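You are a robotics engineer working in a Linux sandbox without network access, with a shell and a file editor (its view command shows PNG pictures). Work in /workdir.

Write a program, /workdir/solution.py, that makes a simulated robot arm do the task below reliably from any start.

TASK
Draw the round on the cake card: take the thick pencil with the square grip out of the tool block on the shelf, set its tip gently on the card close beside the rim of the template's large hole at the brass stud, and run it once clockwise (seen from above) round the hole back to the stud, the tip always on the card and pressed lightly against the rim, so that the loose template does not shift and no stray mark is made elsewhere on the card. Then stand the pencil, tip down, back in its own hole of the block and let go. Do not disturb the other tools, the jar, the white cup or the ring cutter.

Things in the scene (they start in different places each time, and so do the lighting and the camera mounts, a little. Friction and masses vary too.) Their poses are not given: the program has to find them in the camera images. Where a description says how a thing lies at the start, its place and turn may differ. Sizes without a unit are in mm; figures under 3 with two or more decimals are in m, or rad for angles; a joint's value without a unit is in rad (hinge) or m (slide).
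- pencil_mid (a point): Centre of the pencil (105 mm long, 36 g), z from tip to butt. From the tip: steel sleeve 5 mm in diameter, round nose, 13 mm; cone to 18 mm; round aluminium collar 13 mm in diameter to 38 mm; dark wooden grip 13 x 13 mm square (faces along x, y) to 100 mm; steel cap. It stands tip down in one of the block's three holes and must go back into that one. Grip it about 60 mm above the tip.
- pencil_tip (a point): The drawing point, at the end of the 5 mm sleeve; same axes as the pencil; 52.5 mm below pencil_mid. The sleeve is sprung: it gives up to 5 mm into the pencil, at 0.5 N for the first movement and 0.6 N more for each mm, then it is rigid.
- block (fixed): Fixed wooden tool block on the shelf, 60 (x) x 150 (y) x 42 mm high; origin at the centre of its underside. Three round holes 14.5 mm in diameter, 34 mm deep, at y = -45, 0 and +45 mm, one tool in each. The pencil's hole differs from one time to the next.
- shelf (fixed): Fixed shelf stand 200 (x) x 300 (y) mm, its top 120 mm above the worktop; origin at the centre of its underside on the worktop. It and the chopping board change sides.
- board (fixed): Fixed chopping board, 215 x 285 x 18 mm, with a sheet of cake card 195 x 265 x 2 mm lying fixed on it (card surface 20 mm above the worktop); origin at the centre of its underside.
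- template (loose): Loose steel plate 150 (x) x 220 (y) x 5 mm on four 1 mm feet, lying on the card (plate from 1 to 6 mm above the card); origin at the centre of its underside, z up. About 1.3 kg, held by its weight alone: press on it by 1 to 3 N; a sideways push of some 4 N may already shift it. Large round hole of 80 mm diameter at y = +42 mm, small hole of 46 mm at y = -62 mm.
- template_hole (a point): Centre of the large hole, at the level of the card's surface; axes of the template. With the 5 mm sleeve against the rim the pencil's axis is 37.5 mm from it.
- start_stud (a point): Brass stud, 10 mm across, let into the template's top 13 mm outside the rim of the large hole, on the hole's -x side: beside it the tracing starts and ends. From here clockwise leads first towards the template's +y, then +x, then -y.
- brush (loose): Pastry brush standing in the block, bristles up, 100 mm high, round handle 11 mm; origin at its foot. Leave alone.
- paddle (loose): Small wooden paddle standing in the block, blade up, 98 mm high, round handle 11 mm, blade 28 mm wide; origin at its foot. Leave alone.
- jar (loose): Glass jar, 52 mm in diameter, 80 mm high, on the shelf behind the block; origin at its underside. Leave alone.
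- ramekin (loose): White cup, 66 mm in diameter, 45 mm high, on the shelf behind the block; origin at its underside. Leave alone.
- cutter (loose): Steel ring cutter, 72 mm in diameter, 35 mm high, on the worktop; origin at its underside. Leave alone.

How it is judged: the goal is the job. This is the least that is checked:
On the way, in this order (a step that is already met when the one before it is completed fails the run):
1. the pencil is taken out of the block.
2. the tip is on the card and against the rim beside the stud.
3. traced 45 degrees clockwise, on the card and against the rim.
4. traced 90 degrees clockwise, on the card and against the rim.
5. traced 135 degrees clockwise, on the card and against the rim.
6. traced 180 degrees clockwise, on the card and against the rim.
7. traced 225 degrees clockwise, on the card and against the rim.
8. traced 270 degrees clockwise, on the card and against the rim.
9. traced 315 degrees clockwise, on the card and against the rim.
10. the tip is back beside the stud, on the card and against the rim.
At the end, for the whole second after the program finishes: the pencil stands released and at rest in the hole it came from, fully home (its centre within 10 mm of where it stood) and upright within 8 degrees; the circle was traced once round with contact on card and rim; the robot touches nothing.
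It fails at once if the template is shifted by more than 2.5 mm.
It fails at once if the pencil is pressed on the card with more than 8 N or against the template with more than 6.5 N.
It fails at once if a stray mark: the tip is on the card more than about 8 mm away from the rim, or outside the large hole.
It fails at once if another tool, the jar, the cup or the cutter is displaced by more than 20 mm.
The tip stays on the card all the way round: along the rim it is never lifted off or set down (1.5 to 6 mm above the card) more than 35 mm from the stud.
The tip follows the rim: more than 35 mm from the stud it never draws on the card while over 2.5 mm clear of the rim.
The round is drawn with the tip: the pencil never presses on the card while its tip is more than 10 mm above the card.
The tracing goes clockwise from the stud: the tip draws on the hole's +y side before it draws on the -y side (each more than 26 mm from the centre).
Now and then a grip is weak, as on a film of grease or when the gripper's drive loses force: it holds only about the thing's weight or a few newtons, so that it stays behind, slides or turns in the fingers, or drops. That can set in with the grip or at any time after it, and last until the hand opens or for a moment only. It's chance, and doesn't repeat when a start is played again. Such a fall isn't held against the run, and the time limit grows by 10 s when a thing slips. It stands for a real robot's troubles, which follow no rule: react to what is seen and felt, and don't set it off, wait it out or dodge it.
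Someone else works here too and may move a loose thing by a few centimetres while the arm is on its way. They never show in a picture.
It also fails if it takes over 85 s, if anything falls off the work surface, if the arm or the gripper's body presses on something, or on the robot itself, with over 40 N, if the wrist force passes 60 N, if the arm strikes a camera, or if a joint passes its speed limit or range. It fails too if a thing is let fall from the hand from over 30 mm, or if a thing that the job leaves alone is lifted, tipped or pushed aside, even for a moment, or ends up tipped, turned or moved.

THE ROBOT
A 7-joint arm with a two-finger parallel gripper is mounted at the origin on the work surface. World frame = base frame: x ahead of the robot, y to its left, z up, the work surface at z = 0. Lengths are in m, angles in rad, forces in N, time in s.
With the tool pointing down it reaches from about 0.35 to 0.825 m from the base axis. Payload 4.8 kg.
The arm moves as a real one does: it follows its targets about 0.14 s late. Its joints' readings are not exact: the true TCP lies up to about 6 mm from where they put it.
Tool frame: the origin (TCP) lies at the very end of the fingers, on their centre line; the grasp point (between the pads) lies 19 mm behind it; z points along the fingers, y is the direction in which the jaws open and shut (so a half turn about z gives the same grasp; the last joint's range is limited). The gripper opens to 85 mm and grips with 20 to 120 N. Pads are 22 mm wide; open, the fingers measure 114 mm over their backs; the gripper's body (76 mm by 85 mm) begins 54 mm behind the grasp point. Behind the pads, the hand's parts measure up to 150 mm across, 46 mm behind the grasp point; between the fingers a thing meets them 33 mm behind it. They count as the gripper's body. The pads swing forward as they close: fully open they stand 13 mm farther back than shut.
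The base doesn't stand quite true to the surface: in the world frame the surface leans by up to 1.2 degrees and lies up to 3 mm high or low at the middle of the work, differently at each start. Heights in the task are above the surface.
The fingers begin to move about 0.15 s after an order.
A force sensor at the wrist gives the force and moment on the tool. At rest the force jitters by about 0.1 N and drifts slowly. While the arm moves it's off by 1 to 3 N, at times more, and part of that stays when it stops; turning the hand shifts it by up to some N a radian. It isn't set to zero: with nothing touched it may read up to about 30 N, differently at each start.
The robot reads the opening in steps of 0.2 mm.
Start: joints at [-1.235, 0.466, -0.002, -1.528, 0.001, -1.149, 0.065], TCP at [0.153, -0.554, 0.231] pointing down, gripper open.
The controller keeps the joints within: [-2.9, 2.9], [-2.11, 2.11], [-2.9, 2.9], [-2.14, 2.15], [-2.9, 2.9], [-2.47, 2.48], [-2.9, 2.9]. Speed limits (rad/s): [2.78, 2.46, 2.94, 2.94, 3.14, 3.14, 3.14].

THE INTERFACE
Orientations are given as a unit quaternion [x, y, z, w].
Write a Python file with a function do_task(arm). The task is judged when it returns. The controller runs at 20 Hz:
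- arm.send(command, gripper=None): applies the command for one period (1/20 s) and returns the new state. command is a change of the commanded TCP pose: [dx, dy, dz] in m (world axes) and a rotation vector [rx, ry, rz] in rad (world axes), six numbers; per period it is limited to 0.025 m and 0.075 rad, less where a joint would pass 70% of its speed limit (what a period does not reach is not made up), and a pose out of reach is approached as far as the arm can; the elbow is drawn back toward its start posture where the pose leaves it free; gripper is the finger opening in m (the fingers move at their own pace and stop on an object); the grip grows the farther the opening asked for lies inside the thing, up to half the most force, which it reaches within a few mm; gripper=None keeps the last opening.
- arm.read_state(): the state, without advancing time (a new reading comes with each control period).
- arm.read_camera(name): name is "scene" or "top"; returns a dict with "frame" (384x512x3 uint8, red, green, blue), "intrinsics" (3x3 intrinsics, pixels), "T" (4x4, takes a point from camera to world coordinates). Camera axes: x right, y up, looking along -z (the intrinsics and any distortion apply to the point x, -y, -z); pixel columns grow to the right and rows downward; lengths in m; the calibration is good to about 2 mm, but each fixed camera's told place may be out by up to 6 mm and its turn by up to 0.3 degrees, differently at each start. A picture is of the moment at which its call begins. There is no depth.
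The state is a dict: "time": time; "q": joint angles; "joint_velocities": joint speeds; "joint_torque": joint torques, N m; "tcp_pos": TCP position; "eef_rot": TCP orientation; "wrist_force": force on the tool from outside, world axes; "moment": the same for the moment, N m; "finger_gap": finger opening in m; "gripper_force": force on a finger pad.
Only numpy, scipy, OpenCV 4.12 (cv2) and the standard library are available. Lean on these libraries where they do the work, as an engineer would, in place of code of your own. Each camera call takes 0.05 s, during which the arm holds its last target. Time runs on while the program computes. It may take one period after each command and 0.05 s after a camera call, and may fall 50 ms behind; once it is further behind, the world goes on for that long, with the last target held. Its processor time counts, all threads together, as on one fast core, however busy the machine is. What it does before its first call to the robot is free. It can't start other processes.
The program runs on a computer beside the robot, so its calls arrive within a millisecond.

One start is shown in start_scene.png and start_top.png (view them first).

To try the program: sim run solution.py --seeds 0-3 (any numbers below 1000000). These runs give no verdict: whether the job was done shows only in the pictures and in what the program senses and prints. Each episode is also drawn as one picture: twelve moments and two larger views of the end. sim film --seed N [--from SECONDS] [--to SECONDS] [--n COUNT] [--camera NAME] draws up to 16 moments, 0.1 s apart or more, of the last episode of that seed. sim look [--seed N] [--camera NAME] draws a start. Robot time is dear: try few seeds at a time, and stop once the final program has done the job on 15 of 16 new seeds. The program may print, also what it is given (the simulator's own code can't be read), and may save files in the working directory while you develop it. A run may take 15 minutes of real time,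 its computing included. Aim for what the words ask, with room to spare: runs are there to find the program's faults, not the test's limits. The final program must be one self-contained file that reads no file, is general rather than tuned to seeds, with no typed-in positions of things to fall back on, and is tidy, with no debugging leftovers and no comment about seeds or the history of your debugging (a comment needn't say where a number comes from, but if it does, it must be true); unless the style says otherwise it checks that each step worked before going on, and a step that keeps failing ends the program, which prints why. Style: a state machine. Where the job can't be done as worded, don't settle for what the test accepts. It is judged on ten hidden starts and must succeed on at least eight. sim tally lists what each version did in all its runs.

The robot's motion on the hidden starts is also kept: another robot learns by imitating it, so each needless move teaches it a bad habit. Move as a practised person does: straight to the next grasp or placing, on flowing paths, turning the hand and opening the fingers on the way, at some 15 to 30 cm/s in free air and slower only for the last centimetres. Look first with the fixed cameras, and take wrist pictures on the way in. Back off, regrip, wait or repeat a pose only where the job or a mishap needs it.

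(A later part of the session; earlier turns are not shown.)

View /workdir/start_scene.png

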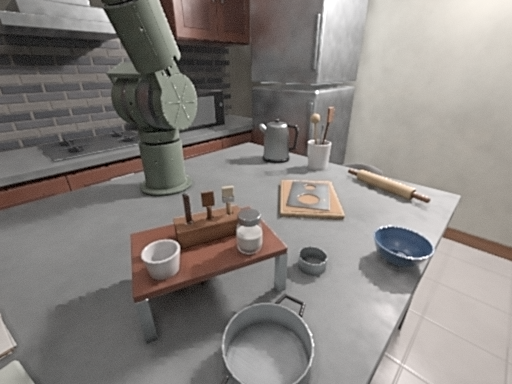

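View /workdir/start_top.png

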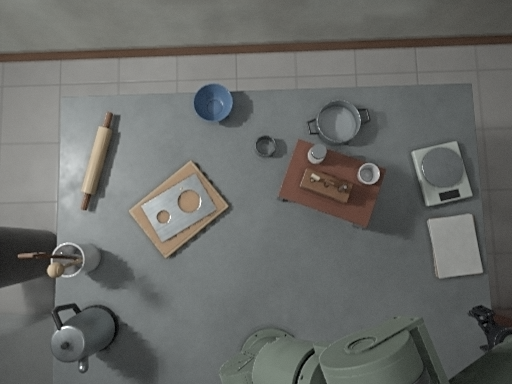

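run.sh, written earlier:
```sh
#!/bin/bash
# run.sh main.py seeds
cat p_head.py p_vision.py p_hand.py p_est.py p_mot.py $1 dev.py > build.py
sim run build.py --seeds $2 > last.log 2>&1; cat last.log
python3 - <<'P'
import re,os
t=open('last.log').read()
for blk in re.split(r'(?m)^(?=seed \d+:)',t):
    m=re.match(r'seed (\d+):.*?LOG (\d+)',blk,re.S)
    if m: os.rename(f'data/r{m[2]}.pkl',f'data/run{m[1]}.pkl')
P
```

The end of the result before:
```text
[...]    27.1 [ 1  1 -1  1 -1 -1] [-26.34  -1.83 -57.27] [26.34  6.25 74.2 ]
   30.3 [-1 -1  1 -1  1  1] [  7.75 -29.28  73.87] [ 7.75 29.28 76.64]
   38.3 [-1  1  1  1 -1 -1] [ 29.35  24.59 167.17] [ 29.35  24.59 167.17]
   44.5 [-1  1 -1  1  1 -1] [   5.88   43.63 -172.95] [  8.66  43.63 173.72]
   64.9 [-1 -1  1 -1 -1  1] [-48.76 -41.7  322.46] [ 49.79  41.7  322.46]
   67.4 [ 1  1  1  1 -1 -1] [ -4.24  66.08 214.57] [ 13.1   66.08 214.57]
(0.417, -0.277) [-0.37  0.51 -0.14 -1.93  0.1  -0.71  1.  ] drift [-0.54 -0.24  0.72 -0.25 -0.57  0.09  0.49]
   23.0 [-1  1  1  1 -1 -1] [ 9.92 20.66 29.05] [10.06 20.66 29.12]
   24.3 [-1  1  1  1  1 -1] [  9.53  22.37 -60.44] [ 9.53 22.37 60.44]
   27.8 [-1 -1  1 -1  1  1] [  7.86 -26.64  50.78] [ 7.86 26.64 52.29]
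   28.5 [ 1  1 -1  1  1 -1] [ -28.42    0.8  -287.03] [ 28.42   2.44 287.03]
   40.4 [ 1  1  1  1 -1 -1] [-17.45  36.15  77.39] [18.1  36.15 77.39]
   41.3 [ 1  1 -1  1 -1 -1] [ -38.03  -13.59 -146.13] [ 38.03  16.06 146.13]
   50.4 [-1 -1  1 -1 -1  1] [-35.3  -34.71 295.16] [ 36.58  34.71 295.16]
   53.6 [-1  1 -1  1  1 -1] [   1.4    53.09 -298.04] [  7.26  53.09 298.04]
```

```bash
cd /workdir; cat > show3.py <<'E'
exec(open('show.py').read().split("p=g('tcp_pos')")[0])
p=g('tcp_pos'); tau=g('joint_torque')
from scipy.spatial.transform import Rotation as Rot
from scipy.optimize import least_squares
tip=p+Rot.from_quat(g('eef_rot')).apply([0,0,.058])
c=least_squares(lambda c:(np.linalg.norm(tip[:,:2]-c[:2],axis=1)-c[2])*1e3,np.r_[tip[:,:2].mean(0),.0375],loss='cauchy',f_scale=.1).x
FR=np.array([21.3,32.7,13.6,22.6,7.6,5.7,.72])
plot(t,[('r',(np.linalg.norm(tip[:,:2]-c[:2],axis=1)-c[2])*1e3),('z',(tip[:,2]-tip[:,2].mean())*1e3),('qd',g('joint_velocities').clip(-.04,.04)[:,:6]),('dir',g('dirn')[:,:6]+np.arange(6)*.03),('tau',((tau-(tau.max(0)+tau.min(0))/2)/FR)[:,:6])],'pics/p.png',H=250)
E
python3 show3.py 0 20.3 31
```

View /workdir/pics/p.png

```text
[(np.float64(20.31), 'air')]
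```

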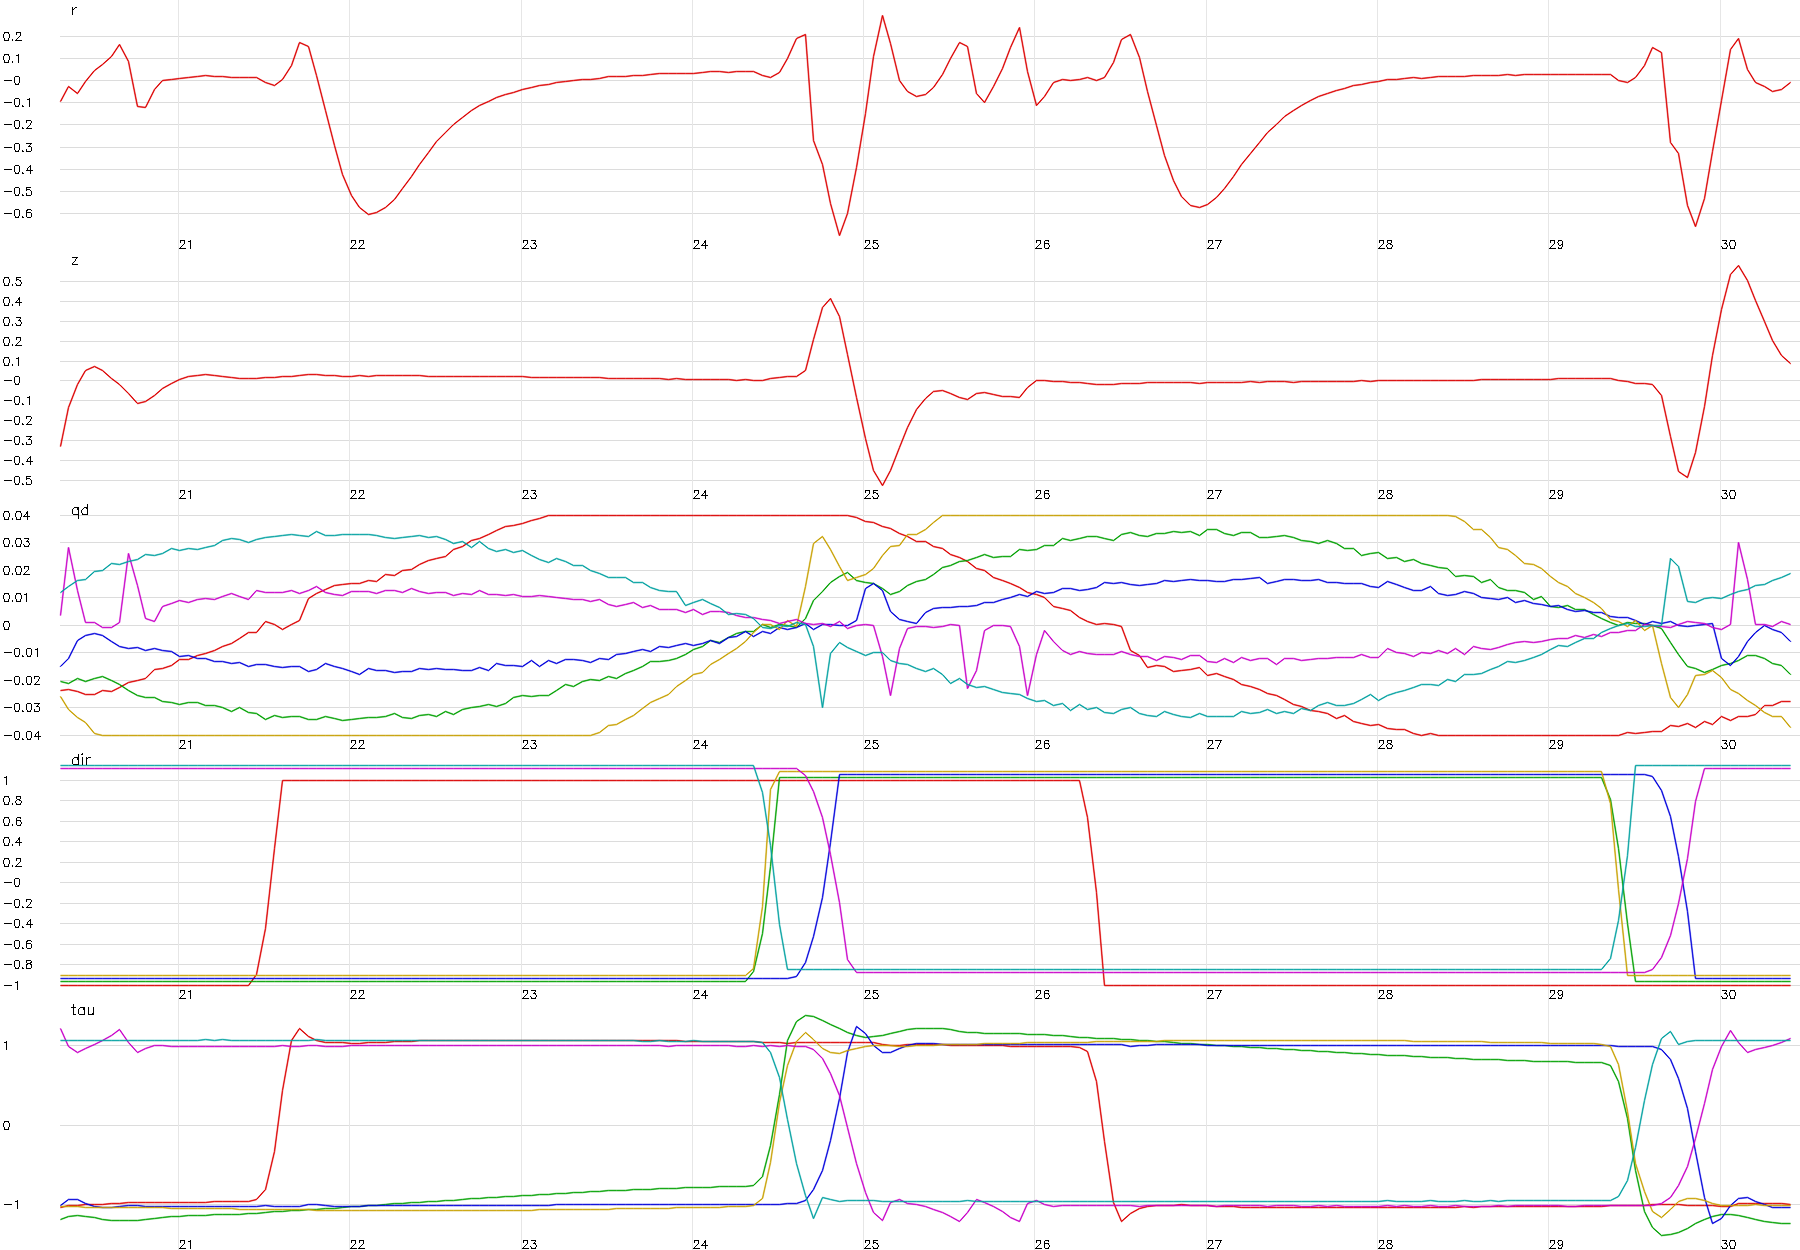

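```bash
cd /workdir; which gcc cc g++ clang; cat > id3.py <<'E'
exec(open('id2.py').read().split("for name,f,x0")[0])
qc=sim(.523*np.array([0,1,1,1,1,1,0]))
for j,wins in ((0,[(28.6,30.8),(36.4,38.6)]),(1,[(33.2,36.5)]),(2,[(25.8,28.2),(33.6,36.4)]),(3,[(33.2,36)]),(4,[(25.8,28.6),(33.8,37)]),(5,[(25.3,28),(33.2,36)])):
    for a,b in wins:
        m=(t>a)&(t<b); e=(np.interp(t-.115,t,qc[:,j])-q[:,j])[m]; e-=np.linspace(e[0],e[-1],len(e)); T=tau[m,j]
        I=np.cumsum(e)*.05-e*.025; k=abs(e).argmax()
        w=np.linalg.lstsq(np.c_[e,I][:k],(T-T[0])[:k],rcond=None)[0]
        print(j+1,'area',(I[-1]*1e3).round(2),'dtau',(T[-1]-T[0]).round(1),'Ki',((T[-1]-T[0])/I[-1]).round(),'stuck fit',w.round(),'over',((T[abs(T-T[0]).argmax()]-T[-1])/(T[-1]-T[0])*2).round(2))
        print('    e',(e[k-2:k+12]*1e3).round(2))
E
python3 id3.py
```

```text
1 area 1.88 dtau 43.0 Ki 22812.0 stuck fit [ 8307. 17590.] over 0.22
    e [3.   3.41 3.75 3.59 3.06 2.39 1.72 1.16 0.72 0.43 0.24 0.13 0.07 0.05]
1 area -1.79 dtau -42.9 Ki 23920.0 stuck fit [10448. 10962.] over 0.21
    e [-3.07 -3.5  -3.7  -3.41 -2.82 -2.14 -1.5  -0.97 -0.59 -0.33 -0.17 -0.08 -0.03 -0.02]
2 area 2.01 dtau 61.7 Ki 30689.0 stuck fit [12837. 20595.] over 0.42
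    e [ 3.28  3.67  3.92  3.79  3.31  2.56  1.7   0.88  0.21 -0.24 -0.45 -0.47 -0.34 -0.14]
3 area -1.49 dtau -27.4 Ki 18416.0 stuck fit [ 5873. 15671.] over 0.22
    e [-2.28 -2.51 -2.64 -2.25 -1.61 -1.01 -0.63 -0.44 -0.37 -0.35 -0.3  -0.25 -0.19 -0.14]
3 area 1.63 dtau 27.2 Ki 16760.0 stuck fit [ 2800. 22101.] over 0.23
    e [2.31 2.53 2.73 2.45 1.83 1.2  0.76 0.54 0.45 0.42 0.37 0.32 0.25 0.18]
4 area 2.88 dtau 46.1 Ki 16012.0 stuck fit [ 5492. 11397.] over 0.19
    e [4.57 5.2  5.85 5.68 4.59 3.18 1.96 1.19 0.83 0.72 0.69 0.64 0.54 0.42]
5 area 2.37 dtau 15.3 Ki 6437.0 stuck fit [1805. 5971.] over 0.22
    e [3.11 3.33 3.55 2.63 1.51 1.14 1.05 0.88 0.67 0.51 0.41 0.33 0.26 0.2 ]
5 area -2.55 dtau -15.3 Ki 5984.0 stuck fit [1121. 6860.] over 0.23
    e [-3.08 -3.28 -3.49 -2.66 -1.5  -1.11 -1.05 -0.91 -0.71 -0.55 -0.45 -0.37 -0.3  -0.25]
6 area 2.01 dtau 11.5 Ki 5700.0 stuck fit [1692. 4913.] over 0.14
    e [3.   3.36 3.73 3.24 2.18 1.76 1.44 1.13 0.9  0.72 0.58 0.46 0.36 0.29]
6 area -2.08 dtau -11.5 Ki 5536.0 stuck fit [1413. 5559.] over 0.11
    e [-3.28 -3.63 -3.66 -2.42 -1.86 -1.54 -1.22 -0.97 -0.78 -0.63 -0.51 -0.41 -0.33 -0.27]
which: no gcc in (/usr/local/sbin:/usr/local/bin:/usr/sbin:/usr/bin:/sbin:/bin)
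which: no cc in (/usr/local/sbin:/usr/local/bin:/usr/sbin:/usr/bin:/sbin:/bin)
which: no g++ in (/usr/local/sbin:/usr/local/bin:/usr/sbin:/usr/bin:/sbin:/bin)
which: no clang in (/usr/local/sbin:/usr/local/bin:/usr/sbin:/usr/bin:/sbin:/bin)
```

```bash
cd /workdir; python3 - <<'E'
import pickle,numpy as np
L=pickle.load(open('data/run0.pkl','rb'))
for a,b in((16.8,17.8),(6.4,6.9)):
    S=[s for s in L['steps'] if a<s['time']<b]
    F=np.array([s['wrist_force']-s['zero'][:3] for s in S]);M=np.array([s['moment']-s['zero'][3:] for s in S])
    x=np.r_[F[:,0],F[:,1]];y=np.r_[-M[:,1],M[:,0]];print(y@y/(x@y))
s=open('p_mot.py').read()
a=s.index('PERIOD, LAG'); b=s.index('def limited')
s=s[:a]+'''PERIOD, LAG = 0.05, 0.132
TRAVEL_SPEED, ACCELERATION = 0.28, 0.5
UP = np.array([0.0, 0.0, 1.0])
SENSOR_TO_TCP = 0.2
# A joint that reverses stands still until its servo has wound through the friction. FRICTION is
# the servo error (rad) that matches each joint's friction, WIND_TIME the servo's integral time.
FRICTION = np.array([3.7, 4.1, 3.1, 5.8, 4.9, 4.1, 0]) * 1e-3
WIND_TIME = 0.25
ELBOW_PULL = 0.52 * np.array([0, 1, 1, 1, 1, 1, 0])
CREEP = np.array([7, 10, 7, 10, 7, 8]) * 1e-3   # slower than this (rad/s) a joint moves in jerks


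class Robot:
    """Follows poses closely, by cancelling joint friction, and reads contact forces."""

    def __init__(self, arm):
        self.arm = arm
        self.state = arm.read_state()
        self.posture = self.state["q"].copy()
        self.pos = self.state["tcp_pos"].copy()
        self.rot = Rotation.from_quat(self.state["eef_rot"])
        self.sent_pos, self.sent_rot = self.pos, self.rot
        self.trail = collections.deque([(self.time, *self.pos)], 8)
        self.trim = np.zeros(3)
        self.direction, self.wound = np.zeros(7), np.zeros(7)
        self.wrenches = collections.deque(maxlen=8)
        self.zero = np.zeros(6)

    @property
    def time(self):
        return self.state["time"]

    def freedom(self, point):
        """Jacobian at a point, the joint motion that leaves the hand still, and its speed."""
        q = self.state["q"]
        jacobian = arm_jacobian(q, point)
        free = np.linalg.svd(jacobian)[2][-1]
        return jacobian, free, free @ (ELBOW_PULL * (self.posture - q))

    def step(self, pos=None, rot=None, gap=None):
        pos = self.pos if pos is None else np.array(pos)
        rot = self.rot if rot is None else rot
        jacobian, free, drift = self.freedom(self.state["tcp_pos"])
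        twist = np.r_[pos - self.pos, (rot * self.rot.inv()).as_rotvec()]
        turn = np.linalg.pinv(jacobian) @ twist + free * drift * PERIOD
        self.direction = np.clip(self.direction + turn / 1.5e-4, -1, 1)
        kick = FRICTION * (self.direction - self.wound)
        kick[6] = np.clip(-(free @ kick) / free[6], -0.02, 0.02)
        self.wound += (self.direction - self.wound) * PERIOD / WIND_TIME
        kick = jacobian @ kick
        move = limited(pos + self.trim + kick[:3] - self.sent_pos, 0.0245)
        spin = limited((Rotation.from_rotvec(kick[3:]) * rot * self.sent_rot.inv()).as_rotvec(), 0.07)
        self.sent_pos, self.sent_rot = self.sent_pos + move, Rotation.from_rotvec(spin) * self.sent_rot
        self.pos, self.rot = pos, rot
        self.state = self.arm.send(np.r_[move, spin], gap)
        self.trail.append((self.time, *pos))
        self.wrenches.append(np.r_[self.state["wrist_force"], self.state["moment"]])
        TRACE(self)

    def joint_speeds(self, point, velocity):
        """Joint speeds that move a point of the hand at this velocity without turning it."""
        jacobian, free, drift = self.freedom(point)
        return np.linalg.pinv(jacobian)[:, :3] @ velocity + free * drift

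    def rolling_turn(self, point, velocity, signs):
        """The least turn about a point, per period, that keeps joints 1-6 creeping the given way."""
        jacobian, free, drift = self.freedom(point)
        rows = np.vstack([1e3 * jacobian[:3], 1e3 * free, jacobian[3:] * [[1], [1], [0.4]]])
        low = np.r_[np.where(signs > 0, CREEP, -np.inf), -np.inf]
        high = np.r_[np.where(signs < 0, -CREEP, np.inf), np.inf]
        speeds = lsq_linear(rows, 1e3 * np.r_[velocity, drift, 0, 0, 0], (low, high), "bvls").x
        return jacobian[3:] @ speeds * PERIOD

    def due_pos(self):
        """Where the hand should be by now, given how late it follows."""
        trail = np.array(self.trail)
        return np.array([np.interp(self.time - LAG, trail[:, 0], trail[:, k]) for k in (1, 2, 3)])

    def settle_trim(self, axes=np.eye(3)):
        """Take out the small offset that the commanded pose gathers on fast moves."""
        self.trim += 0.1 * axes @ limited(self.due_pos() - self.state["tcp_pos"], 0.0006)

    def tare(self):
        self.zero = np.mean(self.wrenches, 0)

    def force(self, reach, samples=2):
        """Force on a point this far beyond the TCP; its side part comes from the steadier moment."""
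        recent = np.array(self.wrenches) - self.zero
        axis = hand_frame(self.state)[:, 2]
        side = np.cross(recent[-1, 3:], axis) / (SENSOR_TO_TCP + reach)
        return side + axis * (recent[-samples:, :3].mean(0) @ axis)

    def look(self, name):
        """A picture and the arm's state at that moment."""
        state = self.arm.read_state()
        return View(self.arm.read_camera(name), name), state


'''+s[b:].replace("\nTRAVEL_SPEED, ACCELERATION = 0.28, 0.5\n","")
open('p_mot.py','w').write(s)
E
sed -i 's/import least_squares$/import least_squares, lsq_linear/' p_head.py
cat > p_main.py <<'E'


# ---------------------------------------------------------------- the job

GRIP_HEIGHT = 0.058        # finger ends above the tip; any lower and the butt meets the knuckles
OPEN_GAP = 0.036
CARRY_HEIGHT = 0.25        # of the tip, clear of the other tools
HOVER = 0.011              # of the tip above the card, where the feeling starts
CLEARANCE = 0.0025         # between sleeve and rim on the way down
RIM_FORCE, RIM_STIFFNESS = 1.9, 5500.0
SLEEVE_PRELOAD, SLEEVE_RATE, CARD_FORCE = 0.5, 600.0, 1.9
TRACE_SPEED = 0.022
HAND_MIDDLE = np.array([0, 0, -0.08])
TIP = np.array([0, 0, GRIP_HEIGHT])


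class Failure(Exception):
    pass


def at_height(pose, height):
    return np.r_[pose[:2], height]


def heading(angle):
    return np.array([np.cos(angle), np.sin(angle), 0.0])


class Job:
    """The state machine: each state is a method that returns the next state."""

    def __init__(self, arm):
        self.robot = Robot(arm)
        self.survey = Survey()
        self.tries = collections.Counter()
        self.template_seen = {}

    def run(self):
        state = self.look
        while state:
            _tag[0] = state.__name__
            self.tries[state.__name__] += 1
            if self.tries[state.__name__] > 4:
                raise Failure(f"step '{state.__name__}' keeps failing")
            state = state()

    # ---- seeing

    def see_template(self, view):
        """Take in a sight of the template, which someone may have moved."""
        pose = find_template(view, self.template)
        if pose is None:
            return
        before = self.template_seen.get(view.name)
        if before is not None:
            if np.linalg.norm(pose[:2] - before[:2]) < 0.003:
                return
            print("the template has been moved")
            self.template_seen.clear()
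            self.survey.forget("hole")
        if not self.template_seen:
            self.template = pose
        self.template_seen[view.name] = pose
        self.survey.saw(view, self.survey.on_worktop("hole", at_height(self.template, PLATE_MID)),
                        view.project(at_height(pose, PLATE_MID)), 0.25)

    def see_hand(self, view, state):
        point = self.survey.on_hand(state, HAND_MIDDLE)
        place = self.survey.place(self.survey.as_seen(view, point))
        frame = hand_frame(state)
        parts = [(part - HAND_MIDDLE) @ frame.T + place for part in hand_shape(state["finger_gap"])]
        shift, score = match_dark_shape(view, parts, 7)
        DBG(cam=view.name, q=score)
        if score > 0.2:
            self.survey.saw(view, point, view.project(place) + shift, 1.0)

    def tcp_for(self, point, offset, pencil=False):
        """The TCP reading at which a point of the hand or of the pencil is truly at a place."""
        state, survey = self.robot.state, self.survey
        now = survey.place(survey.on_hand(state, offset, pencil))
        swing = (self.upright.as_matrix() - hand_frame(state)) @ offset
        return state["tcp_pos"] + survey.place(point) - now - swing

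    # ---- moving

    def travel(self, route, goal, gap=None, watch=None):
        """Follow a route whose end keeps to goal(); watch(time left) may name a camera to read."""
        robot = self.robot
        start_rot = robot.rot
        turn = (self.upright * start_rot.inv()).as_rotvec()
        shift, clock, last = np.zeros(3), 0.0, robot.arm.read_state()["time"] - PERIOD
        for count in itertools.count(1):
            now = robot.arm.read_state()["time"]
            left = route.duration - clock
            miss = goal() - route.points[-1] - shift
            shift += limited(0.3 * miss, 0.003)
            pace = np.clip(2 - np.linalg.norm(miss) / 0.005, 0, 1) if left < 1.0 else 1.0
            clock, last = clock + pace * min(now - last, 2 * PERIOD), now
            look = watch and count % 3 == 0 and watch(left)
            # A picture holds the target for a period, so the step before it goes half a period ahead.
            robot.step(route.at(clock + (PERIOD / 2 if look else 0)) + shift,
                       Rotation.from_rotvec(turn * smoothstep(clock / route.duration / 0.7)) * start_rot, gap)
            if left < 0.4:
                robot.settle_trim()
            if look:
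                look()
            if clock >= route.duration:
                return

    def tip_target(self):
        return self.robot.pos + self.robot.rot.apply(self.tip)

    def tip_reading(self):
        return self.robot.state["tcp_pos"] + hand_frame(self.robot.state) @ self.tip

    def move_tip(self, place, rolling=False):
        robot = self.robot
        rot = robot.rot
        if rolling:
            velocity = (place - self.tip_target()) / PERIOD
            rot = Rotation.from_rotvec(limited(
                robot.rolling_turn(self.tip_reading(), velocity, self.creep_signs), 0.006)) * rot
        robot.step(place - rot.apply(self.tip), rot)

    def shelf_exit(self, start, end):
        """Where the line from start to end is well clear of the shelf."""
        line = np.linspace(start, end, 50)
        local = turned(line - at_height(self.shelf, 0), -self.shelf[2])
        clear = box_distance(local[:, 0], local[:, 1], SHELF_SIZE) > 0.05
        return line[np.argmax(clear) if clear.any() else -2]

    # ---- states

    def look(self):
        top, scene = self.robot.look("top")[0], self.robot.look("scene")[0]
        self.shelf, self.template = find_shelf(top), find_template(top)
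        block = None if self.shelf is None else find_block(top, self.shelf)
        self.socket = None if block is None else find_socket(top, block)
        if self.socket is None or self.template is None:
            print("the pencil or the template was not found")
            return self.look
        self.upright = pointing_down(block[2])
        survey = self.survey
        shelf = survey.on_worktop("shelf", at_height(self.shelf, SHELF_TOP))
        survey.saw(top, shelf, top.project(shelf[0]), 0.25)
        mouth = survey.on_worktop("socket", at_height(self.socket, BLOCK_TOP))
        survey.saw(top, mouth, top.project(mouth[0]), 0.4)
        self.see_template(top)
        self.see_template(scene)
        pose = fit_shelf(scene, np.r_[survey.place(survey.as_seen(scene, shelf))[:2], self.shelf[2]])
        if pose is not None:
            survey.saw(scene, shelf, scene.project(at_height(pose, SHELF_TOP)), 0.7)
        return self.reach

    def reach(self):
        robot = self.robot
        cameras = itertools.cycle(("top", "scene"))

        def goal():
            return self.tcp_for(self.survey.on_worktop("socket", self.socket + GRIP_HEIGHT * UP), np.zeros(3))

        def watch(left):
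            if 0.3 < left < 2.6:
                return lambda: self.see_hand(*robot.look(next(cameras)))

        above = goal() + 0.1 * UP
        middle = at_height((robot.pos + above) / 2, above[2])
        middle[:2] *= max(1.0, 0.47 / np.linalg.norm(middle[:2]))
        self.travel(Route([robot.pos, middle, above, goal()], [(0.3, 0.3), (0.06, 0.035)],
                          last=(0.055, 0.06)), goal, OPEN_GAP, watch)
        return self.grasp

    def grasp(self):
        """Close slowly, giving way sideways so that both pads meet the pencil where it stands."""
        robot = self.robot
        jaw = self.upright.apply([0, 1, 0])
        gap = PENCIL_WIDTH + 0.01
        robot.step(gap=gap)
        self.see_template(robot.look("top")[0])
        for _ in range(6):
            robot.step()
        robot.tare()
        for _ in range(60):
            push = robot.force(0.0) @ jaw
            if abs(push) < 1.5:
                gap = max(gap - (0.0007 if robot.state["gripper_force"] < 15 else 0.003), 0)
            give = np.sign(push) * np.clip((abs(push) - 0.5) * 1.5e-4, 0, 3e-4)
            robot.step(robot.pos + jaw * give, gap=gap)
            if gap == 0 and abs(push) < 2.5:
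                break
        print("grasp", robot.state["finger_gap"], robot.state["gripper_force"], push)
        self.home = robot.state["tcp_pos"].copy()
        self.survey.forget("tip")
        self.survey.coincide(self.survey.on_hand(robot.state, TIP, pencil=True),
                             self.survey.on_worktop("socket", self.socket), 0.0008)
        return self.carry

    def carry(self):
        robot = self.robot
        turn = itertools.count()

        def goal():
            spot = at_height(self.template, CARD + HOVER)
            spot += (TRACE_RADIUS - CLEARANCE) * heading(self.template[2] + np.pi)
            return self.tcp_for(self.survey.on_worktop("hole", spot), TIP, pencil=True)

        def look():
            view, state = robot.look(("top", "scene")[next(turn) % 2])
            self.see_hand(view, state)
            self.see_template(view)

        high = at_height(robot.pos, self.home[2] + CARRY_HEIGHT - SOCKET_FLOOR)
        corners = [robot.pos, high, self.shelf_exit(high, at_height(goal(), high[2])), goal() + 0.07 * UP, goal()]
        route = Route(corners, [(0.03, 0.08), (0.1, 0.1), (0.1, 0.04)], first=(0.035, 0.06),
                      last=(0.015, 0.03), end_speed=0.008)
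        self.travel(route, goal, watch=lambda left: look if 0.2 < left < route.duration - 0.8 else None)
        return self.touch_down

    def touch_down(self):
        """Lower the tip until the card presses the sleeve in, giving way to the rim."""
        robot = self.robot
        self.tip = TIP + self.survey.errors[self.survey.index["tip"]]
        self.stud_angle = self.template[2] + np.pi
        out = heading(self.stud_angle)
        self.creep_signs = np.sign(robot.joint_speeds(
            self.tip_reading(), TRACE_SPEED * heading(self.stud_angle - np.radians(90 + 40))))[:6]
        place = self.tip_target()
        self.aimed = start = place
        for count in range(int(0.022 / 0.007 / PERIOD)):
            if count == 8:
                robot.tare()
            force = robot.force(self.tip[2], 3) if count >= 8 else np.zeros(3)
            if force[2] > 0.9:
                self.card = self.tip_reading()[2] + (force[2] - SLEEVE_PRELOAD) / SLEEVE_RATE - 0.0003
                print("card err %.1f" % ((self.card - start[2] + HOVER) * 1e3))
                return self.find_rim
            place = place - UP * 0.007 * PERIOD - out * np.clip((-force @ out - 0.6) * 1e-4, 0, 3e-4)
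            robot.settle_trim()
            self.move_tip(place, rolling=True)
        raise Failure("the card was not felt")

    def press_height(self, height):
        """The next height of the tip's target, eased towards the drawing force."""
        press = self.robot.force(self.tip[2], 3)[2]
        self.card += np.clip(press - CARD_FORCE, -1, 1) / SLEEVE_RATE * 0.03
        return height + np.clip(self.card - (CARD_FORCE - SLEEVE_PRELOAD) / SLEEVE_RATE - height, -2e-4, 2e-4)

    def find_rim(self):
        robot = self.robot
        out = heading(self.stud_angle)
        place = self.tip_target()
        for _ in range(int(0.007 / 0.0022 / PERIOD)):
            if -robot.force(self.tip[2]) @ out > 0.95:
                print("rim err %.1f" % (((self.tip_reading() - self.aimed) @ out - CLEARANCE) * 1e3))
                return self.trace
            place = at_height(place + out * 0.0022 * PERIOD, self.press_height(place[2]))
            robot.settle_trim()
            self.move_tip(place, rolling=True)
        raise Failure("the rim was not felt")

    def trace(self):
        """Run round the rim, refining the circle from the force with a small Kalman filter."""
        robot = self.robot
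        angle, speed = self.stud_angle, 0.0
        out = heading(angle)
        centre = self.tip_reading() - out * (TRACE_RADIUS - robot.force(self.tip[2]) @ out / RIM_STIFFNESS)
        circle = np.r_[centre[:2], TRACE_RADIUS]
        first = circle.copy()
        along = np.r_[-out[1], out[0], 0]
        cov = 0.002 ** 2 * np.outer(along, along) + np.diag([2e-4, 2e-4, 2e-4]) ** 2
        height = self.tip_target()[2]
        end = self.stud_angle - 2 * np.pi - np.radians(5)
        while angle > end:
            offset = self.tip_reading()[:2] - circle[:2]
            out = np.r_[offset / np.linalg.norm(offset), 0]
            push = -robot.force(self.tip[2]) @ out
            row = np.r_[out[:2], 1]
            cov = cov + np.diag([2e-5, 2e-5, 2e-5]) ** 2
            gain = cov @ row / (row @ cov @ row + 1.5e-4 ** 2)
            circle = circle + gain * (np.linalg.norm(offset) - push / RIM_STIFFNESS - circle[2])
            cov = cov - np.outer(gain, row @ cov)
            done = self.stud_angle - angle
            speed = min(TRACE_SPEED, speed + 0.02 * PERIOD, 0.007 + 0.03 * done)
            angle -= speed * PERIOD / TRACE_RADIUS
            height = self.press_height(height)
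            robot.settle_trim(np.outer(out, out))
            radius = circle[2] + RIM_FORCE / RIM_STIFFNESS
            DBG(push=push, press=robot.force(self.tip[2])[2], circle=(circle - first) * 1e3, deg=np.degrees(done))
            self.move_tip(at_height(circle, height) + radius * heading(angle), rolling=done < np.radians(35))
        print("centre err along %.1f" % ((circle - first) @ along * 1e3), (circle - first) * 1e3)
        place = self.tip_target()
        for k in range(6):
            place = place + PERIOD * (speed * (1 - k / 6) * heading(angle - np.pi / 2)
                                      - 0.006 * heading(angle) + 0.004 * k * UP)
            self.move_tip(place)
        return self.carry_back

    def carry_back(self):
        robot = self.robot
        goal = self.home + (BLOCK_TOP - SOCKET_FLOOR + 0.006) * UP
        high = at_height(goal, self.home[2] + CARRY_HEIGHT - SOCKET_FLOOR)
        corners = [robot.pos, robot.pos + 0.07 * UP, self.shelf_exit(high, at_height(robot.pos, high[2])), high, goal]
        route = Route(corners, [(0.045, 0.1), (0.1, 0.1), (0.08, 0.03)], last=(0.015, 0.04),
                      start_speed=0.02, end_speed=0.035)
        self.travel(route, lambda: goal, watch=lambda left: (lambda: robot.look("scene")) if 0.4 < left else None)
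        return self.insert

    def insert(self):
        """Lower the pencil into its hole, giving way sideways, until the tip stands on the floor."""
        robot = self.robot
        robot.tare()
        place = robot.pos
        while place[2] > self.home[2] - 0.008:
            force = robot.force(0.035, 3)
            side = force * [1, 1, 0]
            push = np.linalg.norm(side)
            if force[2] > 1.1 + 0.5 * push and place[2] < self.home[2] + 0.004:
                print("seated %.1f" % ((robot.state["tcp_pos"] - self.home)[2] * 1e3), force, (place - self.home) * 1e3)
                return self.release
            speed = np.clip((place[2] - self.home[2]) * 3, 0.008, 0.035) * np.clip(2 - push / 3, 0, 1)
            place = place - UP * speed * PERIOD + limited(side * max(push - 1, 0) * 6e-5 / (push + 1e-9), 3e-4)
            robot.step(place)
        raise Failure("the floor of the hole was not felt")

    def release(self):
        robot = self.robot
        for _ in range(20):
            robot.step(gap=OPEN_GAP - 0.004)
            if robot.state["finger_gap"] > OPEN_GAP - 0.01:
                return self.withdraw
        return self.release

    def withdraw(self):
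        robot = self.robot
        goal = robot.pos + 0.085 * UP
        self.travel(Route([robot.pos, goal], [], first=(0.03, 0.1)), lambda: goal)
        for _ in range(3):
            robot.step()
        robot.look("scene")
        robot.look("top")
        return None


def do_task(arm):
    try:
        Job(arm).run()
    except Failure as why:
        print("giving up:", why)
E
./run.sh p_main.py 0-2
cat > tr.py <<'E'
import pickle,numpy as np,sys,cv2
from plot import plot
from scipy.spatial.transform import Rotation as Rot
ims=[]
for n in sys.argv[1:]:
    L=pickle.load(open(f'data/run{n}.pkl','rb')); S=[s for s in L['steps'] if s['tag'] in('touch_down','find_rim','trace')]
    if not S: continue
    t1=S[-1]['time']; S=[s for s in L['steps'] if S[0]['time']+.45<s['time']<t1+.6]; g=lambda k:np.array([l[k] for l in S])
    t=g('time');z=g('zero');M=g('moment')-z[:,3:];F=g('wrist_force')-z[:,:3]
    D=[(x,k) for x,k in L['dbg'] if 'push' in k]
    if not D: continue
    td=np.array([x for x,k in D]); push=np.array([k['push'] for x,k in D]); pr=np.array([k['press'] for x,k in D])
    lat=np.hypot(M[:,0],M[:,1])/.258
    tilt=np.degrees(np.arccos(-Rot.from_quat(g('eef_rot')).apply([0,0,1])[:,2]))
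    print(n,'push min/5/50/95/max',np.percentile(push,[0,5,50,95,100]).round(2),'press',np.percentile(pr,[0,50,100]).round(2),'latmax',lat.max().round(2),'tilt',tilt.max().round(1))
    plot(t,[(n+' push,Fz,|lat|',np.c_[np.interp(t,td,push,0,0),F[:,2],lat])],'pics/p.png',H=230); ims.append(cv2.imread('pics/p.png'))
cv2.imwrite('pics/p.png',np.vstack(ims))
E
python3 tr.py 0 1 2
```

View /workdir/pics/p.png

```text
0.2601297777596705
0.22542332666203302
seed 0: ran (33.67 s, 0.07 s of it while the program computed)
  peaks (forces smoothed over 0.04 s; joint_speed as a share of its limit): {'wrist_N': 7.67, 'joint_speed': 0.29}
  printed:
    grasp 0.012214 57.962685227394104 -0.05839297590439977
    card err -0.4
    rim err -2.0
    centre err along 2.7 [1.470126   2.56859286 0.66019244]
    seated -1.0 [-0.15355247 -0.10952446  1.30368432] [ 0.0586576   0.00557127 -2.0259263 ]
    LOG 41746101
seed 1: ran (32.67 s, 0.07 s of it while the program computed)
  peaks (forces smoothed over 0.04 s; joint_speed as a share of its limit): {'wrist_N': 8.27, 'joint_speed': 0.34}
  printed:
    grasp 0.012214 58.5982471704483 0.24132827488994033
    card err -5.9
    rim err -2.2
    centre err along -6.4 [-3.31331802  5.63866227  3.33059888]
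    seated -2.0 [ 0.52343957 -0.20627486  1.67030293] [ 0.         0.        -2.8259263]
    LOG 42178384
seed 2: ran (34.22 s, 0.07 s of it while the program computed)
  peaks (forces smoothed over 0.04 s; joint_speed as a share of its limit): {'wrist_N': 6.69, 'joint_speed': 0.26}
  printed:
    grasp 0.012214 58.62681269645691 -0.2021245730505638
    card err -1.9
    rim err 2.2
    centre err along 5.6 [-3.27881152 -4.94143352  2.21524007]
    seated -1.2 [ 0.71881188 -1.52724455  2.03589444] [ 0.24106189 -0.50004749 -2.25894262]
    LOG 40617928
seed 0 drawn, picture: /workdir/pics/film_23_0.png
seed 1 drawn, picture: /workdir/pics/film_23_1.png
seed 2 drawn, picture: /workdir/pics/film_23_2.png
3 run
0 push min/5/50/95/max [-0.37  0.9   2.75  5.34  5.93] press [1.22 2.   2.59] latmax 6.39 tilt 2.6
1 push min/5/50/95/max [0.09 0.18 5.37 6.26 6.76] press [0.83 1.84 2.68] latmax 7.41 tilt 2.5
2 push min/5/50/95/max [0.1  0.93 2.53 6.27 6.63] press [0.91 1.87 3.04] latmax 6.85 tilt 8.0
```

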